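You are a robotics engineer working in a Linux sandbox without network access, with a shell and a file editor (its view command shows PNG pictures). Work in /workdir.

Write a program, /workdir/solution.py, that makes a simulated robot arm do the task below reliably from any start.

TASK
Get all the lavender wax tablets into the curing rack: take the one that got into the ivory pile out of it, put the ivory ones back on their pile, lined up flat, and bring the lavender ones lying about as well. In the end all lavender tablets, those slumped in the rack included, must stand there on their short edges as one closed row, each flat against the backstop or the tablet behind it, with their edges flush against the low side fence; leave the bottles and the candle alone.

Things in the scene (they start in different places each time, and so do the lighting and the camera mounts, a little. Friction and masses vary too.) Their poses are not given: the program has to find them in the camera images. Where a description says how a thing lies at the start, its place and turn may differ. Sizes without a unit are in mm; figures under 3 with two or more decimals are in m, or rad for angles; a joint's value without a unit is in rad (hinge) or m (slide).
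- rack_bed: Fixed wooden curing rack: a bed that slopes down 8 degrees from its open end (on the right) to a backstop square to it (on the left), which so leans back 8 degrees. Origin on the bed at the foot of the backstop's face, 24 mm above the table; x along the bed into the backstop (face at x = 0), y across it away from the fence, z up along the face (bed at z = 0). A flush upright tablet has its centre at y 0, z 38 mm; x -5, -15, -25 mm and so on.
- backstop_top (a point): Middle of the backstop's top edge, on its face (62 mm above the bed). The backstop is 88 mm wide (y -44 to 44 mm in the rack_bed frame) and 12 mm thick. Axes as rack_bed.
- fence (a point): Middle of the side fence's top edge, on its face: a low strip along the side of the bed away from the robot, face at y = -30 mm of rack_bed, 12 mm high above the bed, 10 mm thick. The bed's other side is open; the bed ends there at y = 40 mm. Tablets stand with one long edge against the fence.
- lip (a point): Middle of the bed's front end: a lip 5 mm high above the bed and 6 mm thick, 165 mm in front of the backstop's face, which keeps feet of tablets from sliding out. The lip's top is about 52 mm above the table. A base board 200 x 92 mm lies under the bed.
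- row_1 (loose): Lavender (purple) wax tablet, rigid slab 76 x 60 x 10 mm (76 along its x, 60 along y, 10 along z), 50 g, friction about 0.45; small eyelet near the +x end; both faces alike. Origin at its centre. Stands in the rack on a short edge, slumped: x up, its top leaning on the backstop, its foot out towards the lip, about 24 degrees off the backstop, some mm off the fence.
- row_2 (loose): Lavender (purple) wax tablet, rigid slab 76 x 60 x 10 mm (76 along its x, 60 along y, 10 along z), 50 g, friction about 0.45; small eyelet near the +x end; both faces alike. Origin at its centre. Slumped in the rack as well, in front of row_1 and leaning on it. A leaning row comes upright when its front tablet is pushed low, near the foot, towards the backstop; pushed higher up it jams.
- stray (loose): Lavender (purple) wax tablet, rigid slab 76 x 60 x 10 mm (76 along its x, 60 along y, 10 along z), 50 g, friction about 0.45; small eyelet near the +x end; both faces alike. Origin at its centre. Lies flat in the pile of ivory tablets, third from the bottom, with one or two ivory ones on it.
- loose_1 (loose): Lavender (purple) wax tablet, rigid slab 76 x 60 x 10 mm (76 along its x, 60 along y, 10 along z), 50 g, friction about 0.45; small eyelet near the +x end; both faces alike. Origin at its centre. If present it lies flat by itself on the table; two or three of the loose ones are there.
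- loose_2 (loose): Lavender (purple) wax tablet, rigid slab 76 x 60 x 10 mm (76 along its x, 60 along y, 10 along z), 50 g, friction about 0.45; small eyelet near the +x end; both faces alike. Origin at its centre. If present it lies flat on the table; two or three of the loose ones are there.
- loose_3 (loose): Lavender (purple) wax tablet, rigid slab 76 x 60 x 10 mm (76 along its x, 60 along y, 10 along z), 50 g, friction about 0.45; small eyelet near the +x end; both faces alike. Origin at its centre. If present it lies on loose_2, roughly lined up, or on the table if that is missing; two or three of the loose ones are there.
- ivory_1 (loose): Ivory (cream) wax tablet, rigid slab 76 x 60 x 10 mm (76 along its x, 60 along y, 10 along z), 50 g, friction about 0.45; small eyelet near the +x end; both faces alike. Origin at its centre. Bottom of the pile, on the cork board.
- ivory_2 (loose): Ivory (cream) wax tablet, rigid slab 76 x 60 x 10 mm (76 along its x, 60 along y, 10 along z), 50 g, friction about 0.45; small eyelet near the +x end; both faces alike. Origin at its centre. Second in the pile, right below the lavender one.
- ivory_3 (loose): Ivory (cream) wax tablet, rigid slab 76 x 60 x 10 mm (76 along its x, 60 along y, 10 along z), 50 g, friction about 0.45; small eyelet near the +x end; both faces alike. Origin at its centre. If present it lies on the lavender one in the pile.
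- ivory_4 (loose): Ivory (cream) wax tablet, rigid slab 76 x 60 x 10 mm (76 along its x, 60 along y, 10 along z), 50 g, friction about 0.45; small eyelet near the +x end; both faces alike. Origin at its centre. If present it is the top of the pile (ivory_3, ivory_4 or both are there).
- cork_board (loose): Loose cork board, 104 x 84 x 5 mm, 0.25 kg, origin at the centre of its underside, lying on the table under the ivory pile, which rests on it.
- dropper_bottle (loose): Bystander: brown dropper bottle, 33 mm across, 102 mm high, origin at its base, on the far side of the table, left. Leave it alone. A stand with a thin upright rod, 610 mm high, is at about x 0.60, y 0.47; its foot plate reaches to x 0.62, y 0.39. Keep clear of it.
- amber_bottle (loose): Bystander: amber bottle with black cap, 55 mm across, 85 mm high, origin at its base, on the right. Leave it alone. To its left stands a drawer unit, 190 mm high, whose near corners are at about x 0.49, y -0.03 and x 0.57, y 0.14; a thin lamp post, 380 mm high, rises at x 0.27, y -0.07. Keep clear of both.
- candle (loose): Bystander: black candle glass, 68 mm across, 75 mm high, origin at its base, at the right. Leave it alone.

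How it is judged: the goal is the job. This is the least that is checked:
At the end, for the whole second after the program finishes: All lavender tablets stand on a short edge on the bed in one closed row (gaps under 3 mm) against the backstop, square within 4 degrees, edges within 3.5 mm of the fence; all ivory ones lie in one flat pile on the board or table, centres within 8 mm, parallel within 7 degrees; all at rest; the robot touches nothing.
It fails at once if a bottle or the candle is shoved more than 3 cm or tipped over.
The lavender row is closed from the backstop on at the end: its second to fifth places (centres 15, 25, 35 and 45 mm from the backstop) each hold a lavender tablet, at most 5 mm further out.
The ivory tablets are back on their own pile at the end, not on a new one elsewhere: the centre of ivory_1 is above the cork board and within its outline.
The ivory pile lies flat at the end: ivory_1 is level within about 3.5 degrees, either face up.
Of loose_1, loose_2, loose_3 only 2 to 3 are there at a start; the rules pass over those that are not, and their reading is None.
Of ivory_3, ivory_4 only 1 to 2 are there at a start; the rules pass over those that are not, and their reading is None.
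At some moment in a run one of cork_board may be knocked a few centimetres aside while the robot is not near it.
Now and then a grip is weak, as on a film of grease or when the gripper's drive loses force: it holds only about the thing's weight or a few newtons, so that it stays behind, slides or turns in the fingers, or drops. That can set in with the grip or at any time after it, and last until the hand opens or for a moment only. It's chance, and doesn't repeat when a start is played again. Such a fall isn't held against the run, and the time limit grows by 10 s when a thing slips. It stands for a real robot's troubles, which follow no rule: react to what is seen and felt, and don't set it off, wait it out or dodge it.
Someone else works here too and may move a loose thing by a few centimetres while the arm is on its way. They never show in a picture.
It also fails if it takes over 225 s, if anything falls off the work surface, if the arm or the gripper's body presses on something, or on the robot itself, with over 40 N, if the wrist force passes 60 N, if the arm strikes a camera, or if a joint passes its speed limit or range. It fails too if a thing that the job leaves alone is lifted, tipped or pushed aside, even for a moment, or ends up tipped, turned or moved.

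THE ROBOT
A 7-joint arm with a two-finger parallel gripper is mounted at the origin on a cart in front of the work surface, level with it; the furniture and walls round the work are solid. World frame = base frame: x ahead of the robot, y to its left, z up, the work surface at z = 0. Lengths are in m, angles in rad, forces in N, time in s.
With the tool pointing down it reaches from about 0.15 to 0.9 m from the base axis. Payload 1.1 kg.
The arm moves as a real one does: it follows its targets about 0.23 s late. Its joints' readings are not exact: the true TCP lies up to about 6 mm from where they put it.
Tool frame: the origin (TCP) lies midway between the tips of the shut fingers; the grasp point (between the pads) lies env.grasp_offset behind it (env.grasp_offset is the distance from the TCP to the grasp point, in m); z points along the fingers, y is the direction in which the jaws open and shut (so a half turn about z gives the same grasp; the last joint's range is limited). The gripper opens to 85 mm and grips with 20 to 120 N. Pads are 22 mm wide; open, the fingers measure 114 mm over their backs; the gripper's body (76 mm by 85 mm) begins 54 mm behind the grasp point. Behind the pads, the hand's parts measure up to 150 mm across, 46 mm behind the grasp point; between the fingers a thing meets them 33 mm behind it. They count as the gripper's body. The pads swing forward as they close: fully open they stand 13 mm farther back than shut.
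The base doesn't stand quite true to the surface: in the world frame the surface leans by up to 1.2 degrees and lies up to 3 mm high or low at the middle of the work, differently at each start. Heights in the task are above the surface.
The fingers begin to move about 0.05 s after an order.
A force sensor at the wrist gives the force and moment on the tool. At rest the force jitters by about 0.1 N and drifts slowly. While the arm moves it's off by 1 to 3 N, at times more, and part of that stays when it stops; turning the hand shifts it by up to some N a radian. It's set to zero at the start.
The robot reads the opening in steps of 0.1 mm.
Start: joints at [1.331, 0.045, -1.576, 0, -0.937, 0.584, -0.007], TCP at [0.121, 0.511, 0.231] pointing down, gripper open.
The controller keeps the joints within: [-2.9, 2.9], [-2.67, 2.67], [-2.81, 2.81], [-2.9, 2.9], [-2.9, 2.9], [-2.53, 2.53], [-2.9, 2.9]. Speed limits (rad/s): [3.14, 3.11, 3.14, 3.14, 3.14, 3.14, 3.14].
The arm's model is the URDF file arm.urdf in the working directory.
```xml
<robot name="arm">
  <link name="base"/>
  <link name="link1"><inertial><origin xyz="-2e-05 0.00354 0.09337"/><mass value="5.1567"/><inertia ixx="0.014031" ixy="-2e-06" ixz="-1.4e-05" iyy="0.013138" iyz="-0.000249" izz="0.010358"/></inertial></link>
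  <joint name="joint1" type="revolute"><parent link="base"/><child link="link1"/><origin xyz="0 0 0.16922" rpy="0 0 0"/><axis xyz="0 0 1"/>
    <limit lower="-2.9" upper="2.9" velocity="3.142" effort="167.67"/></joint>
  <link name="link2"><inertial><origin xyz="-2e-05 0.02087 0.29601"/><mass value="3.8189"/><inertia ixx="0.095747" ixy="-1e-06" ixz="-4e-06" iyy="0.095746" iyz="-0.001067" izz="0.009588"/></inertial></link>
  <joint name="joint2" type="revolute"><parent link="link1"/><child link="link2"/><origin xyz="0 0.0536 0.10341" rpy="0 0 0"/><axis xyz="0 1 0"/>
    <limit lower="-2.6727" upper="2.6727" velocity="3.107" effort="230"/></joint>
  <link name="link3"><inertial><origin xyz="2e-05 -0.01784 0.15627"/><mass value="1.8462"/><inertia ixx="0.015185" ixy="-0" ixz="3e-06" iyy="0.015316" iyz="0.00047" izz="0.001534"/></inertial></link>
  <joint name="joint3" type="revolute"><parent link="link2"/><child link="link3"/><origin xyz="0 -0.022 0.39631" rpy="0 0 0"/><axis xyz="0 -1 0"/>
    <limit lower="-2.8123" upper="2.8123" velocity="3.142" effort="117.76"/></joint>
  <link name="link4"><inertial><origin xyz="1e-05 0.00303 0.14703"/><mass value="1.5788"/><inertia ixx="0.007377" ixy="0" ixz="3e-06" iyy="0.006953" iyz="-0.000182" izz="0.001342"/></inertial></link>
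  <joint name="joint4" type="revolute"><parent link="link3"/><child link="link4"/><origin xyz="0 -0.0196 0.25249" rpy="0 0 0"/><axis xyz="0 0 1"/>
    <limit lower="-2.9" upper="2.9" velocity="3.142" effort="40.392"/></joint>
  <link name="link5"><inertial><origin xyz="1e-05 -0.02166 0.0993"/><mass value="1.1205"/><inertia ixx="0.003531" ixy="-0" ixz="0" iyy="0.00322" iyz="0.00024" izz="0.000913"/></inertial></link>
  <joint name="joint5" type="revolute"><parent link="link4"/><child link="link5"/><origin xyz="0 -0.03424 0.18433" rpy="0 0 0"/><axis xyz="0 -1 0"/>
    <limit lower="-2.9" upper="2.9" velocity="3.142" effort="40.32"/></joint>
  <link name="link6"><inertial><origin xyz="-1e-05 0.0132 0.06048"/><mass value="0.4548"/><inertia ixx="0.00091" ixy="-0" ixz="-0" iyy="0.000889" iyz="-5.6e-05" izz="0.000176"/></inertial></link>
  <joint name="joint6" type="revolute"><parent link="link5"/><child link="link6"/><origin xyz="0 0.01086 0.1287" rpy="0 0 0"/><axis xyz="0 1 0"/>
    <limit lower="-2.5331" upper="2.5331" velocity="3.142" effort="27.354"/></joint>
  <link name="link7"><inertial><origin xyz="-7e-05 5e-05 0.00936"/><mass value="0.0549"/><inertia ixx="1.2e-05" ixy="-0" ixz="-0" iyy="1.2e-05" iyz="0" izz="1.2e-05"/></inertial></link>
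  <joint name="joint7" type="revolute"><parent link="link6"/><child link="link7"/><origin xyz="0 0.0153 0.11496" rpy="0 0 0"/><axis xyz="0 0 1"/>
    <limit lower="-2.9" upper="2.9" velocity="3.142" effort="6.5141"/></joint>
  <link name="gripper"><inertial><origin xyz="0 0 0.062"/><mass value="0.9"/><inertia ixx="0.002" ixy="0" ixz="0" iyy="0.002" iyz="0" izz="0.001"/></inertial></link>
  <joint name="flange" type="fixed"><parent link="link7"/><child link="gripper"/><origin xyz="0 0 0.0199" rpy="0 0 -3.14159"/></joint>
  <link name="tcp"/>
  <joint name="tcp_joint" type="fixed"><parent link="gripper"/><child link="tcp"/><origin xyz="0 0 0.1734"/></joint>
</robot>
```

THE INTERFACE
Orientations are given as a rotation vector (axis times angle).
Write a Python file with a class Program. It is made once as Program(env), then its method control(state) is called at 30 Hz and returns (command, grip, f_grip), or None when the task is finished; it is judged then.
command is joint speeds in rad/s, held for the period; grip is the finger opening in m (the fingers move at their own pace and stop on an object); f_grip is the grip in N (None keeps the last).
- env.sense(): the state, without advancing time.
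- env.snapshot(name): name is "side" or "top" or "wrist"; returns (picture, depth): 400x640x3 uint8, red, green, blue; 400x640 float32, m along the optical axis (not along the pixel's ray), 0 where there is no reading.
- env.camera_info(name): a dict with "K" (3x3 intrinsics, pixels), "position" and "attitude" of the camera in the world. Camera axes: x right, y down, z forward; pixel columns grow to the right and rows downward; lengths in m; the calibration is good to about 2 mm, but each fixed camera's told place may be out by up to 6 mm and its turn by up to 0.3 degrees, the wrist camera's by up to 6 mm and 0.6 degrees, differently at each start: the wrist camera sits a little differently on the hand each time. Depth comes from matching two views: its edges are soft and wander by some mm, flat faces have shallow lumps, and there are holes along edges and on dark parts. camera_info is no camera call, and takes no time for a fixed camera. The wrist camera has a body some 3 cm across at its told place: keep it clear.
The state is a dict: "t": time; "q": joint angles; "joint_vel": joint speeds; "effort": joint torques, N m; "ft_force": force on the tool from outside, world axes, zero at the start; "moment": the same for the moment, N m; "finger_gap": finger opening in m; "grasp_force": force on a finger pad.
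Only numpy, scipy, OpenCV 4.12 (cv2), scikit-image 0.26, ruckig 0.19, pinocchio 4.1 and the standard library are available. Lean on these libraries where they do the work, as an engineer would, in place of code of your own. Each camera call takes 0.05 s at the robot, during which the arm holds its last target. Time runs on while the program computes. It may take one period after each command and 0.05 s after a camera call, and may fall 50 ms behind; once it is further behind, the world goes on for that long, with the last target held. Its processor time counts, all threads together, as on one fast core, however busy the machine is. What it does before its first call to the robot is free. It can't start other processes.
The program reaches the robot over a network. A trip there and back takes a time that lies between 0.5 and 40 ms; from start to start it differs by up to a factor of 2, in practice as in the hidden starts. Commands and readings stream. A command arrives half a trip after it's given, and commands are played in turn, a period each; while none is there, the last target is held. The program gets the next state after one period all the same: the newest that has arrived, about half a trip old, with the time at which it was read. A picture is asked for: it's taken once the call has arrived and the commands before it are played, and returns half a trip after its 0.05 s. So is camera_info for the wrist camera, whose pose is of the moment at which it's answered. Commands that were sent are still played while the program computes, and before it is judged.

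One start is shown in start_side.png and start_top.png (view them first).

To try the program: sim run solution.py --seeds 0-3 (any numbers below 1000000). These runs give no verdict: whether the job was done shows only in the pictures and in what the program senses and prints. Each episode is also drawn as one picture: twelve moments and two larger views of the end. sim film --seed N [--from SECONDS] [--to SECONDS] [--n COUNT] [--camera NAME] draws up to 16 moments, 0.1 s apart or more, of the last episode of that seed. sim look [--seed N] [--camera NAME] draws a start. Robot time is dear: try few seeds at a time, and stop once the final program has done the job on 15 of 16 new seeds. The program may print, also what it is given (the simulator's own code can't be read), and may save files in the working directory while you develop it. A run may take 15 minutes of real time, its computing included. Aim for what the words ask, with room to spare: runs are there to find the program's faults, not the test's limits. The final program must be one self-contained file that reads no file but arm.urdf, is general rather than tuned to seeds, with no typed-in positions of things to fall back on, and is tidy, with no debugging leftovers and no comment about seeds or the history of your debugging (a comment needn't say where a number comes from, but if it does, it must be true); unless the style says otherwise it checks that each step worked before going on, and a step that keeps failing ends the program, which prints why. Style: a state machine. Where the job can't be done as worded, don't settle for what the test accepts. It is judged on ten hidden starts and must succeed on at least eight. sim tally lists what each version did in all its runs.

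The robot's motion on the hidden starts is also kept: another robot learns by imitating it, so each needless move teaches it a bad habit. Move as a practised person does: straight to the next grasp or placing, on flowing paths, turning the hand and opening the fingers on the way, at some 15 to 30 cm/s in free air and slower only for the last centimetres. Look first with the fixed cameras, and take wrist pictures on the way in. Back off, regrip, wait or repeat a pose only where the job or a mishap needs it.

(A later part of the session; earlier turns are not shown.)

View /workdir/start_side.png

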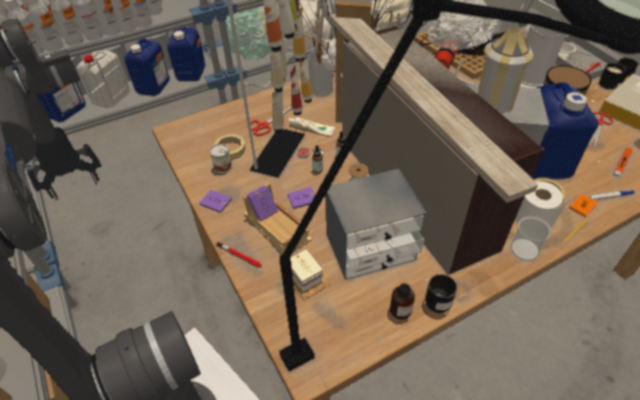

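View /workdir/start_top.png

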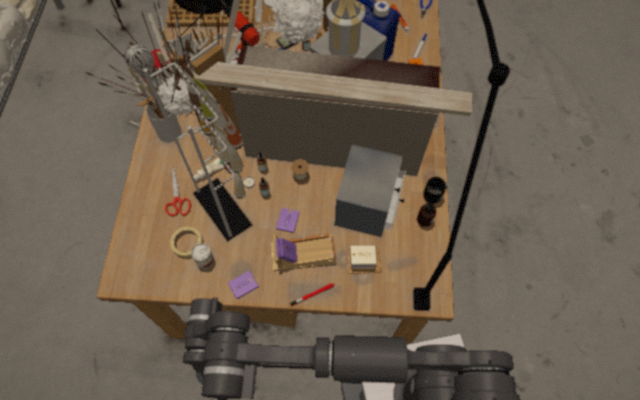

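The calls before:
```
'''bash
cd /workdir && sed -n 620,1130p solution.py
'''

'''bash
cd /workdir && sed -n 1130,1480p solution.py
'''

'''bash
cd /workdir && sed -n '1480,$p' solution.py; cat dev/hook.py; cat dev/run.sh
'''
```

```text
    bed = (np.abs(y) < 0.02) & (z < 0.01)
    points = np.vstack([thinned(points[bed], 350), thinned(points[~bed], 1100)])
    for tolerance in tolerances:
        local = apply(inv(rack), points)
        local = local[local[:, 2] > -0.006 - tolerance]
        distance, normal, _ = nearest_box(local[:, None], RACK_PARTS)
        weight = np.maximum(0, 1 - (distance / (2 * tolerance)) ** 2) ** 2
        middle = np.array([-0.05, 0, 0])
        J = np.column_stack([normal, np.cross(local - middle, normal) / 0.06])
        prior = 4 * np.eye(6)
        if upright:
            prior[3:, 3:] += 1e6 * (np.eye(3) - np.outer(rack[2, :3], rack[2, :3]))
        step = np.linalg.solve(J.T @ (J * weight[:, None]) + prior, J.T @ (weight * distance))
        rack = rack @ pose(middle + step[:3], step[3:] / 0.06) @ pose(-middle)
    return rack


def find_rack(view):
    """The rack's pose from the top view: its bed runs out from the tall lavender row."""
    inside = in_workspace(view.points)
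    heights = view.height(view.points)
    tall = list(patches(view.lavender & view.valid & inside & (heights > 0.04) & (heights < 0.12), 40))
    if not tall:
        return None
    window, patch = max(tall, key=lambda found: found[1].sum())
    row = np.median(view.points[window][patch], axis=0)
    points = view.sample(1, inside & ~view.lavender & (heights > 0.015) & (heights < 0.11))
    points = points[np.linalg.norm(points[:, :2] - row[:2], axis=1) < 0.19]

    def candidate(yaw):
        return pose([row[0], row[1], RACK_HEIGHT], yaw * UP) @ pose([0.033, 0, 0]) @ pose(rotvec=[0, RACK_SLOPE, 0])

    def on_bed(rack):
        x, y, z = apply(inv(rack), points).T
        return np.sum((x > -0.165) & (x < -0.06) & (np.abs(y) < 0.04) & (np.abs(z) < 0.008))

    rack = max(map(candidate, np.radians(np.arange(0, 360, 3))), key=on_bed)
    return fit_rack(points, rack, [0.008] * 8, upright=True) if on_bed(rack) > 200 else None


def find_pile(top, side, scene):
    """The pile's top face: pale, of a tablet's size, at the pile's height and with lavender below it."""
    heights = top.height(top.points)
    pale = top.pale & top.valid & in_workspace(top.points) & (heights > 0.036) & (heights < 0.1)
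    pale[pale] = ~scene.over_rack(top.points[pale], 0.004)
    lavender = np.vstack([view.sample(1, view.lavender) for view in (top, side)])
    lavender = lavender[np.abs(lavender[:, 2] - BOARD - (BELOW_STRAY + 0.5) * THICK) < THICK]

    def doubt(found):
        face, misfit = found
        stripe = np.sum(np.linalg.norm(lavender[:, :2] - face[:2, 3], axis=1) < 0.05)
        return misfit + 2 * max(0, abs(face[2, 3] - 0.05) - 0.006) + 0.001 * max(0, 10 - stripe)

    best = min(rough_faces(top, pale), key=doubt, default=None)
    return best[0] if best and doubt(best) < 0.04 else None


def standing_things(views, keep):
    """Surface points of what the fixed cameras see standing on or hanging over the table."""
    cell, origin = 0.01, np.r_[WORKSPACE[0], 0.0]
    shape = np.r_[np.round((WORKSPACE[1] - WORKSPACE[0]) / cell).astype(int), 90]
    solid = np.zeros(shape, bool)
    for view in views:
        points = view.sample(1, in_workspace(view.points) & (view.points[..., 2] > 0.03) & (view.points[..., 2] < 0.89))
        cells = np.minimum(((points - origin) / cell).astype(int), shape - 1)
        counts = np.bincount(np.ravel_multi_index(cells.T, shape), minlength=solid.size).reshape(shape)
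        solid |= (counts >= 2) & (27 * uniform_filter(counts.astype(np.float32), 3) > 22)
    cells = np.argwhere(solid)
    solid[tuple(cells[~keep(origin + (cells + 0.5) * cell)].T)] = False
    low = 20                        # below this layer, what is seen from above reaches down to the table
    hanging = cv2.dilate(solid[:, :, low + 3:low + 12].any(2).astype(np.uint8), np.ones((3, 3), np.uint8)) > 0
    solid[:, :, :low + 1] |= np.logical_or.accumulate(solid[:, :, low::-1], axis=2)[:, :, ::-1] & ~hanging[..., None]
    solid &= uniform_filter(solid.astype(np.float32), 3) < 0.99
    return np.column_stack([origin + (np.argwhere(solid) + 0.5) * cell, np.full(solid.sum(), 0.004)])


@dataclass(eq=False)
class Stack:
    """Tablets lying on one another, known by the top one's face."""
    face: np.ndarray
    lavender: bool
    height: float
    seen: float = -np.inf           # when the wrist camera last saw the face in full
    base: float = 0.0
    askew: bool = False             # a lower tablet sticks out
    misplaced: bool = False         # the top one was laid down out of line

    @property
    def layers(self):
        return max(1, round((self.height - self.base) / THICK)) if is_level(self.face) else 1

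    def add(self, layers):
        self.face = shifted(self.face, layers * THICK * UP)
        self.height += layers * THICK
        self.misplaced = False


@dataclass
class Load:
    """What the hand holds; face is in the tool frame, with its x towards the camera's side."""
    face: np.ndarray
    lavender: bool
    layers: int
    width: float
    seen: float = -np.inf

    @property
    def quarter_turn(self):
        """From the frame of face to the tablet's own."""
        return np.pi / 2 * (self.width == LENGTH)

    @property
    def pads_beyond(self):
        """How far the pads reach past the load's far side."""
        corners = np.array([[x, 0, -pad_setback(self.width - 0.002)] for x in (-PAD_HALF_WIDTH, PAD_HALF_WIDTH)])
        return max(0.0, -apply(inv(self.face), corners)[:, 2].min() - self.layers * THICK)


class Scene:
    """What is known of the table: the rack and its row, the stacks of tablets and the clutter."""
    CELL = 0.005

    def __init__(self, rack):
        self.rack = rack
        self.row, self.row_closed = ROW_AT_START, False
        self.row_foot = 0.0         # where the front tablet's foot is in the rack frame: how far out
        self.row_side = 0.003       # and how far off the fence
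        self.stacks = []
        self.pile = None
        self.standing = np.zeros((0, 4))            # tall clutter: x, y, z and margin
        self.surroundings = np.zeros((0, 3))
        self.relief = np.full(np.round((WORKSPACE[1] - WORKSPACE[0]) / self.CELL).astype(int), np.nan)

    def slot(self, number):
        """Face of the row's tablet with this number, standing flush; x points to its foot."""
        return self.rack @ pose_from_axes([-number * THICK, 0, LENGTH / 2], -UP, np.array([-1.0, 0, 0]))

    def over_rack(self, points, margin=0.0):
        x, y, z = apply(inv(self.rack), points).T
        return (x > -0.172 - margin) & (x < 0.032 + margin) & (np.abs(y) < 0.046 + margin) & (z < 0.11)

    def stands_in_row(self, face):
        """Whether a face is that of a tablet on its short edge in the rack, upright or leaning."""
        local = inv(self.rack) @ face
        return abs(local[1, 3]) < 0.025 and -0.15 < local[0, 3] < 0 and abs(local[2, 0]) > 0.8 and local[0, 2] < -0.8

    def near_stacks(self, points, margin):
        near = np.zeros(len(points), bool)
        for stack in self.stacks:
            x, y, _ = np.abs(apply(inv(stack.face), points)).T
            reach = margin + 0.014 * (stack is self.pile)
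            near |= (x < LENGTH / 2 + reach) & (y < WIDTH / 2 + reach) & (points[:, 2] < stack.height + 0.04)
        return near

    def nearest_stack(self, face, height, lavender, taken):
        """The known stack that a face most likely tops."""
        def fits(stack):
            if stack in taken or plan_distance(stack.face, face) > 0.06:
                return False
            return is_level(face) and height > BOARD + THICK - 0.002 if stack is self.pile else stack.lavender == lavender
        return min(filter(fits, self.stacks), key=lambda stack: plan_distance(stack.face, face), default=None)

    def note_rack(self, view):
        points = view.sample(3, ~view.lavender & (view.depth < 0.45))
        points = points[self.over_rack(points, 0.02) & (points[:, 2] > 0.014)]
        x, _, z = apply(inv(view.tcp), points).T
        self.rack = fit_rack(points[(np.abs(x) > 0.022) | (z > 0.003)], self.rack,
                             [0.008, 0.005, 0.003, 0.002, 0.0012, 0.001])

    def note_row_front(self, view):
        """Face of the row's front tablet if it stands on a short edge; its top need not be in view."""
        points = apply(inv(self.rack), view.sample(2, view.lavender))
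        x, y, z = points.T
        points = points[(x > -0.16) & (x < 0) & (np.abs(y) < 0.06) & (z > 0.015) & (z < 0.06)]
        if len(points) < 300:
            return None
        centre, normal = dominant_plane(points, 0.0012)
        near, far = np.percentile(points[np.abs((points - centre) @ normal) < 0.0015, 1], [1, 99])
        normal = -normal * np.sign(normal[0])
        if normal[0] > -0.8 or abs(far - near - WIDTH) > 0.007:
            return None
        face = pose_from_axes(centre, -UP, normal)
        face[:3, 3] += face[:3, 1] * ((near + far) / 2 - centre[1]) / face[1, 1]
        foot = (THICK * normal[2] - face[2, 3]) / face[2, 0]
        self.row_foot, self.row_side, _ = apply(face, np.array([foot, 0, 0]))
        return self.rack @ face @ pose([foot - LENGTH / 2, 0, 0])

    def count_row(self, front):
        """Count the row's tablets from its front face, and tell whether they stand closed and flush."""
        top = apply(inv(self.rack) @ front, np.array([-LENGTH / 2, 0, 0]))
        self.row = max(1, round(-top[0] / THICK))
        self.row_closed = (apart(front, self.slot(self.row))[1] < np.radians(2.5) and self.row_side < 0.0022
                           and abs(self.row_foot + self.row * THICK) < 0.003)
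        return self.row_closed

    def lies_in_rack(self, stack):
        return bool(self.over_rack(stack.face[None, :3, 3])[0])

    def room_for_fingers(self, tcp, gap):
        pads = hand_balls(gap)
        pads = pads[pads[:, 3] < 0.015]
        distance = np.linalg.norm(self.surroundings[:, None] - apply(tcp, pads[:, :3]), axis=2)
        return np.sum((distance < pads[:, 3]).any(1)) < 3

    def ivory_mask(self, view, load, anywhere):
        """Pixels that may show ivory: raised from the table, near a known place of ivory and not the rack's."""
        places = [(stack.face[:2, 3], 0.095, 0.07) for stack in self.stacks if not stack.lavender or stack is self.pile]
        places += [(view.tcp[:2, 3], 0.3, 0.08)] * anywhere
        mask = np.zeros(view.depth.shape, np.uint8)
        for xy, reach, top in places:
            mask |= cv2.inRange(view.points, np.r_[xy - reach, -0.005], np.r_[xy + reach, top])
        mask = (mask > 0) & view.maybe_ivory & view.valid
        points = view.points[mask]
        mask[mask] = (view.height(points) > 0.007) & ~(self.over_rack(points) & (apply(inv(self.rack), points)[:, 2] < 0.006))
        if load and not load.lavender:
            mask |= view.maybe_ivory & (cv2.inRange(view.points, view.tcp[:3, 3] - 0.06, view.tcp[:3, 3] + 0.06) > 0)
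        return mask

    def note_faces(self, view, faces, time):
        """Take in (face, lavender) pairs from a wrist view."""
        taken = []
        for face, lavender in sorted(faces, key=lambda found: -found[0][2, 3]):
            if any(plan_distance(stack.face, face) < 0.04 for stack in taken):
                continue
            height = float(view.height(face[:3, 3]))
            stack = self.nearest_stack(face, height, lavender, taken)
            if stack is None:
                stack = Stack(face, lavender, 0.0)
                self.stacks.append(stack)
            stack.face, stack.lavender = turned_like(face, stack.face), lavender
            stack.height, stack.seen = height, time
            if not lavender and np.linalg.norm(face[:3, 3] - view.camera[:3, 3]) < 0.3:
                stack.askew = self.sticks_out(view, stack)
            taken.append(stack)
            self.stacks = [other for other in self.stacks
                           if other in (stack, self.pile) or plan_distance(other.face, face) > 0.04]

    def sticks_out(self, view, stack):
        """Whether the face of a lower tablet shows beside a stack's top one."""
        points = view.sample(2, view.maybe_ivory & view.smooth(0.004))
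        points = points[~self.over_rack(points, 0.004)]
        x, y, z = apply(inv(stack.face), points).T
        beyond = np.maximum(np.abs(x) - LENGTH / 2, np.abs(y) - WIDTH / 2)
        layer = np.round(-z / THICK)
        on_face = (layer >= 1) & (layer < stack.layers) & (np.abs(z + layer * THICK) < 0.0015)
        return np.sum(on_face & (beyond > 0.006) & (beyond < 0.025)) > 12

    def note_surroundings(self, view, stack):
        """Keep what stands up round a stack that is about to be gripped."""
        points = view.sample(2, view.smooth(0.006))
        points = points[(np.linalg.norm(points - stack.face[:3, 3], axis=1) < 0.075) & (view.height(points) > 0.004)]
        x, y, z = apply(inv(stack.face), points).T
        own = (np.abs(x) < LENGTH / 2 + 0.003) & (np.abs(y) < WIDTH / 2 + 0.003)
        x, y, along = apply(inv(view.tcp), points).T
        self.surroundings = thinned(points[~own & (z < 0.012) & ((np.abs(x) > 0.025) | (along > 0))], 1500)

    def note_rough(self, view, lavender):
        """Add the tablets of one colour that a view shows and that are not yet known."""
        mask = (view.lavender if lavender else view.pale) & view.valid & in_workspace(view.points)
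        points = view.points[mask].astype(float)
        heights, in_rack = view.height(points), apply(inv(self.rack), points)
        in_row = (in_rack[:, 0] > self.row_foot - 0.015) & self.over_rack(points, 0.006) & (in_rack[:, 2] > -0.008)
        mask[mask] = ((heights > (-0.008 if lavender else 0.004)) & (heights < 0.085) & ~in_row
                      & ~near_hand(apply(inv(view.tcp), points)))
        for face, misfit in rough_faces(view, mask):
            known = any(plan_distance(stack.face, face) < 0.06 for stack in self.stacks)
            if (lavender or misfit < 0.014) and not known:
                self.stacks.append(Stack(face, lavender, float(view.height(face[:3, 3]))))

    def note_relief(self, view):
        """Keep the lowest height ever seen in each cell of the table: that of the fixed clutter."""
        used = ((view.depth > 0.19) & (view.depth < 0.55) & in_workspace(view.points))[::3, ::3]
        points = view.points[::3, ::3][used]
        lavender = cv2.dilate(view.lavender[::3, ::3].astype(np.uint8), np.ones((3, 3), np.uint8))[used] > 0
        heights = view.height(points)
        heights[lavender | self.near_stacks(points, 0.01)] = 0
        cells = np.minimum(((points[:, :2] - WORKSPACE[0]) / self.CELL).astype(int), np.array(self.relief.shape) - 1)
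        seen = np.full(self.relief.shape, np.nan)
        above = heights > -0.006
        np.fmax.at(seen, tuple(cells[above].T), heights[above])
        self.relief = np.fmin(self.relief, seen)

    def note_standing(self, view):
        """Replace what the fixed cameras saw of the tall clutter by the wrist camera's sharper view."""
        depth, nearest = view.depth, view.depth_range[0]
        local = apply(inv(view.camera), self.standing[:, :3])
        u, v = np.round(local @ view.K[:2].T / np.maximum(local[:, 2:], 1e-3)).astype(int).T
        inside = (local[:, 2] > 0.05) & (local[:, 2] < 0.35) & (u >= 0) & (u < depth.shape[1]) & (v >= 0) & (v < depth.shape[0])
        seen_through = np.zeros(len(local), bool)
        seen_through[inside] = nearest[v[inside], u[inside]] > local[inside, 2] + 0.004
        points = view.sample(3, view.smooth(0.02) & (depth < 0.38) & (view.points[..., 2] > 0.035))
        points = points[in_workspace(points) & ~near_hand(apply(inv(view.tcp), points))]
        points = points[~self.over_rack(points, 0.015) & ~self.near_stacks(points, 0.045)]
        cloud = np.vstack([np.column_stack([points, np.full(len(points), 0.002)]), self.standing[~seen_through]])
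        cells = np.floor(cloud[:, :3] / 0.008).astype(int) @ [1, 1 << 10, 1 << 20]
        self.standing = cloud[np.unique(cells, return_index=True)[1]]

    def cell_points(self):
        x, y = (np.indices(self.relief.shape) + 0.5) * self.CELL + WORKSPACE[0, :, None, None]
        return np.column_stack([x.ravel(), y.ravel(), np.nan_to_num(self.relief).ravel()])

    def obstacles(self, without=None):
        low = self.cell_points()
        low = low[(low[:, 2] > 0.006) & (low[:, 2] < 0.04)]
        low = low[~self.over_rack(low, 0.01) & ~self.near_stacks(low, 0.006)]
        boxes = [(self.rack, corners) for corners in (*RACK_PARTS, RACK_BASE)]
        boxes.append((self.rack, [[-self.row * THICK, -WIDTH / 2, 0], [0, WIDTH / 2, LENGTH]]))
        if not self.row_closed:
            boxes.append((self.rack, [[self.row_foot + 0.004, -WIDTH / 2, 0], [0, WIDTH / 2, LENGTH / 3]]))
        boxes += [(stack.face, [[-LENGTH / 2, -WIDTH / 2, -stack.layers * THICK], [LENGTH / 2, WIDTH / 2, 0]])
                  for stack in self.stacks if stack is not without]
        posts = [(x, y, z, 0.018) for x, y, top in THIN_POSTS for z in np.arange(0, top, 0.01)]
        return Obstacles(np.vstack([self.standing, posts, np.pad(np.vstack([low, self.surroundings]), ((0, 0), (0, 1)))]), boxes)

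    def free_spots(self, near):
        """Places on the bare table with room for a tablet and the fingers, nearest first."""
        points = self.cell_points()
        known = cv2.morphologyEx(np.isfinite(self.relief).astype(np.uint8), cv2.MORPH_CLOSE, np.ones((3, 3), np.uint8))
        clutter = cv2.blur((self.relief > 0.005).astype(np.float32), (3, 3)) > 0.3
        taken = self.over_rack(points) | self.near_stacks(points, 0.015)
        bare = (known > 0) & ~clutter & ~taken.reshape(known.shape)
        room = cv2.distanceTransform(np.pad(bare, 1).astype(np.uint8), cv2.DIST_L2, 5)[1:-1, 1:-1].ravel() * self.CELL
        cost = np.linalg.norm(points[:, :2] - near[:2], axis=1) + 5 * np.maximum(0, 0.075 - room)
        order = np.flatnonzero(room > 0.054)
        spots = []
        for index in order[np.argsort(cost[order])]:
            spot = np.r_[points[index, :2], 0]
            if not spots or np.linalg.norm(np.array(spots) - spot, axis=1).min() > 0.03:
                spots.append(spot)
                yield spot


# ----------------------------------------------------------------------------- state machine

class Mishap(Exception):
    """A step did not work; the machine goes on in the state named by then."""

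    def __init__(self, reason, then="choose"):
        super().__init__(reason)
        self.then = then


@dataclass
class Grasp:
    turn: float                     # of the face about its normal: which end the hand leans over
    lean: float
    layers: int
    to_rack: bool = False

    @property
    def width(self):
        return WIDTH if abs(np.sin(self.turn)) < 0.5 else LENGTH

    @property
    def opening(self):
        return min(OPEN, self.width + 0.016)

    def tcp(self, face):
        return turned(face, self.turn) @ hand_on_face(self.lean, self.layers, self.width)

    def load(self, lavender):
        return Load(inv(hand_on_face(self.lean, self.layers, self.width)), lavender, self.layers, self.width)


def cheapest_first(options):
    return sorted(options, key=lambda option: option[0])


class Program:
    """Each state is a generator that yields once per period and returns the next state's name.

    survey -> upright_row -> flush_row -> check_row -> choose
    choose -> pick -> stand -> check_row | lay_aside | restack -> choose ... -> finish
    A mishap leads to recover, search, drag, upright_row or back to choose.
    """

    def __init__(self, env):
        self.env, self.arm = env, Arm()
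        self.state = env.sense()
        self.q = self.state["q"].copy()             # where the arm should be
        self.q_before, self.sent = self.q.copy(), self.q.copy()
        self.grip = OPEN
        self.forces = deque(maxlen=14)
        self.way_out = []           # offsets along which the hand has to leave the place where it is
        self.scene = self.mount = self.wrist_lens = None
        self.load = self.target = self.errand = self.lost_at = self.push_lean = None
        self.stray_in_pile = True
        self.lavender_count, self.ivory_count = 0, None
        self.failures = Counter()   # since the last tablet was put in its place
        self.name, self.step = "survey", self.survey()

    def control(self, state):
        self.state = state
        self.forces.append(state["ft_force"])
        while self.name is not None:
            try:
                next(self.step)
                return self.command(), self.grip, GRIP_FORCE
            except StopIteration as done:
                self.enter(done.value)
            except Mishap as mishap:
                self.failures[str(mishap)] += 1
                hopeless = mishap.then is None or self.failures[str(mishap)] >= MAX_TRIES
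                self.report(f"{'giving up in ' * hopeless}{self.name}: {mishap}")
                self.enter(None if hopeless else mishap.then)
        return None

    def enter(self, name):
        self.name = name
        self.step = name and getattr(self, name)()

    def report(self, text):
        print(f"{self.now:6.1f} s  {text}")

    @property
    def now(self):
        return self.state["t"]

    def command(self):
        lead = SERVO_LAG * (self.q - self.q_before) / DT
        speeds = (self.q + lead - self.sent) / DT
        speeds *= min(1.0, MAX_COMMAND / max(np.abs(speeds).max(), 1e-9))
        self.q_before, self.sent = self.q.copy(), self.sent + speeds * DT
        return speeds

    # ------------------------------------------------------------------------------- sensing

    def tcp(self):
        return self.arm.tcp(self.state["q"])

    def fixed_view(self, name):
        picture, depth = self.env.snapshot(name)
        info = self.env.camera_info(name)
        view = View(picture, depth, info["K"], self.arm.base @ pose(info["position"], info["attitude"]), self.tcp())
        view.level()
        return view

    def wrist_view(self):
        """A wrist picture, posed for the moment at which it was taken: the start of the call."""
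        before = self.env.sense()
        picture, depth = self.env.snapshot("wrist")
        after = self.env.sense()
        share = np.clip(1 - 0.05 / max(after["t"] - before["t"], 1e-6), 0, 1)
        tcp = self.arm.tcp(before["q"] + share * (after["q"] - before["q"]))
        view = View(picture, depth, self.wrist_lens, tcp @ self.mount, tcp)
        view.level()
        return view

    def look(self, rack=False, anywhere=False):
        """Take a wrist picture and update the scene and the load's pose from it."""
        scene, view = self.scene, self.wrist_view()
        if rack:
            scene.note_rack(view)
        faces = [(face, True) for face in whole_faces(view, view.lavender)]
        faces += [(face, False) for face in whole_faces(view, scene.ivory_mask(view, self.load, anywhere))]
        lying = []
        for face, lavender in faces:
            in_tool = inv(view.tcp) @ face
            distance = np.linalg.norm(in_tool[:3, 3])
            if self.load and lavender == self.load.lavender and distance < 0.05 and abs(in_tool[1, 3]) < 0.006:
                self.note_load(in_tool)
            elif in_workspace(face[:3, 3]) and distance < 0.4 and not scene.stands_in_row(face):
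                lying.append((face, lavender))
        scene.note_faces(view, lying, self.now)
        scene.note_relief(view)
        scene.note_standing(view)
        if self.ivory_count is None and scene.pile.seen > 0:
            self.ivory_count = scene.pile.layers - 1
        return view

    def note_load(self, face):
        """The pads fix the load sideways; it can only slide and turn in their plane."""
        load, normal = self.load, face[:3, 2] * [1, 0, 1]
        if load.seen < self.now:
            load.face = pose_from_axes(face[:3, 3] * [1, 0, 1], np.cross(load.face[:3, 1], normal), normal)
            load.seen = self.now

    def watch_load(self, planned, last):
        """Raise if the load has shifted in the fingers by more than the move can make up for."""
        shift, turn = apart(self.load.face, planned)
        if shift > 0.008 or turn > 0.15:
            raise Mishap("the tablet shifted in the fingers", self.name)
        if last and self.load.seen < self.now:
            raise Mishap("the tablet is not to be seen in the hand", "let_down")

    def gripping(self, width):
        return -SQUEEZE < self.state["finger_gap"] - width < 0.003

    def force_change(self):
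        """The force now, less what it was a moment ago."""
        history = np.array(self.forces)
        return history[-1] - np.median(history[:max(1, len(history) - 4)], axis=0)

    # -------------------------------------------------------------------------------- moving

    def wait(self, seconds):
        for _ in range(round(seconds / DT)):
            yield

    def settle(self):
        """Wait until the arm has caught up with its target."""
        for _ in range(10):
            if apart(self.tcp(), self.arm.tcp(self.q))[0] < 0.002:
                return
            yield

    def set_fingers(self, gap, within=0.001):
        """Move the fingers and wait until they are there or have met something."""
        self.grip = gap
        for tick in range(25):
            before = self.state["finger_gap"]
```

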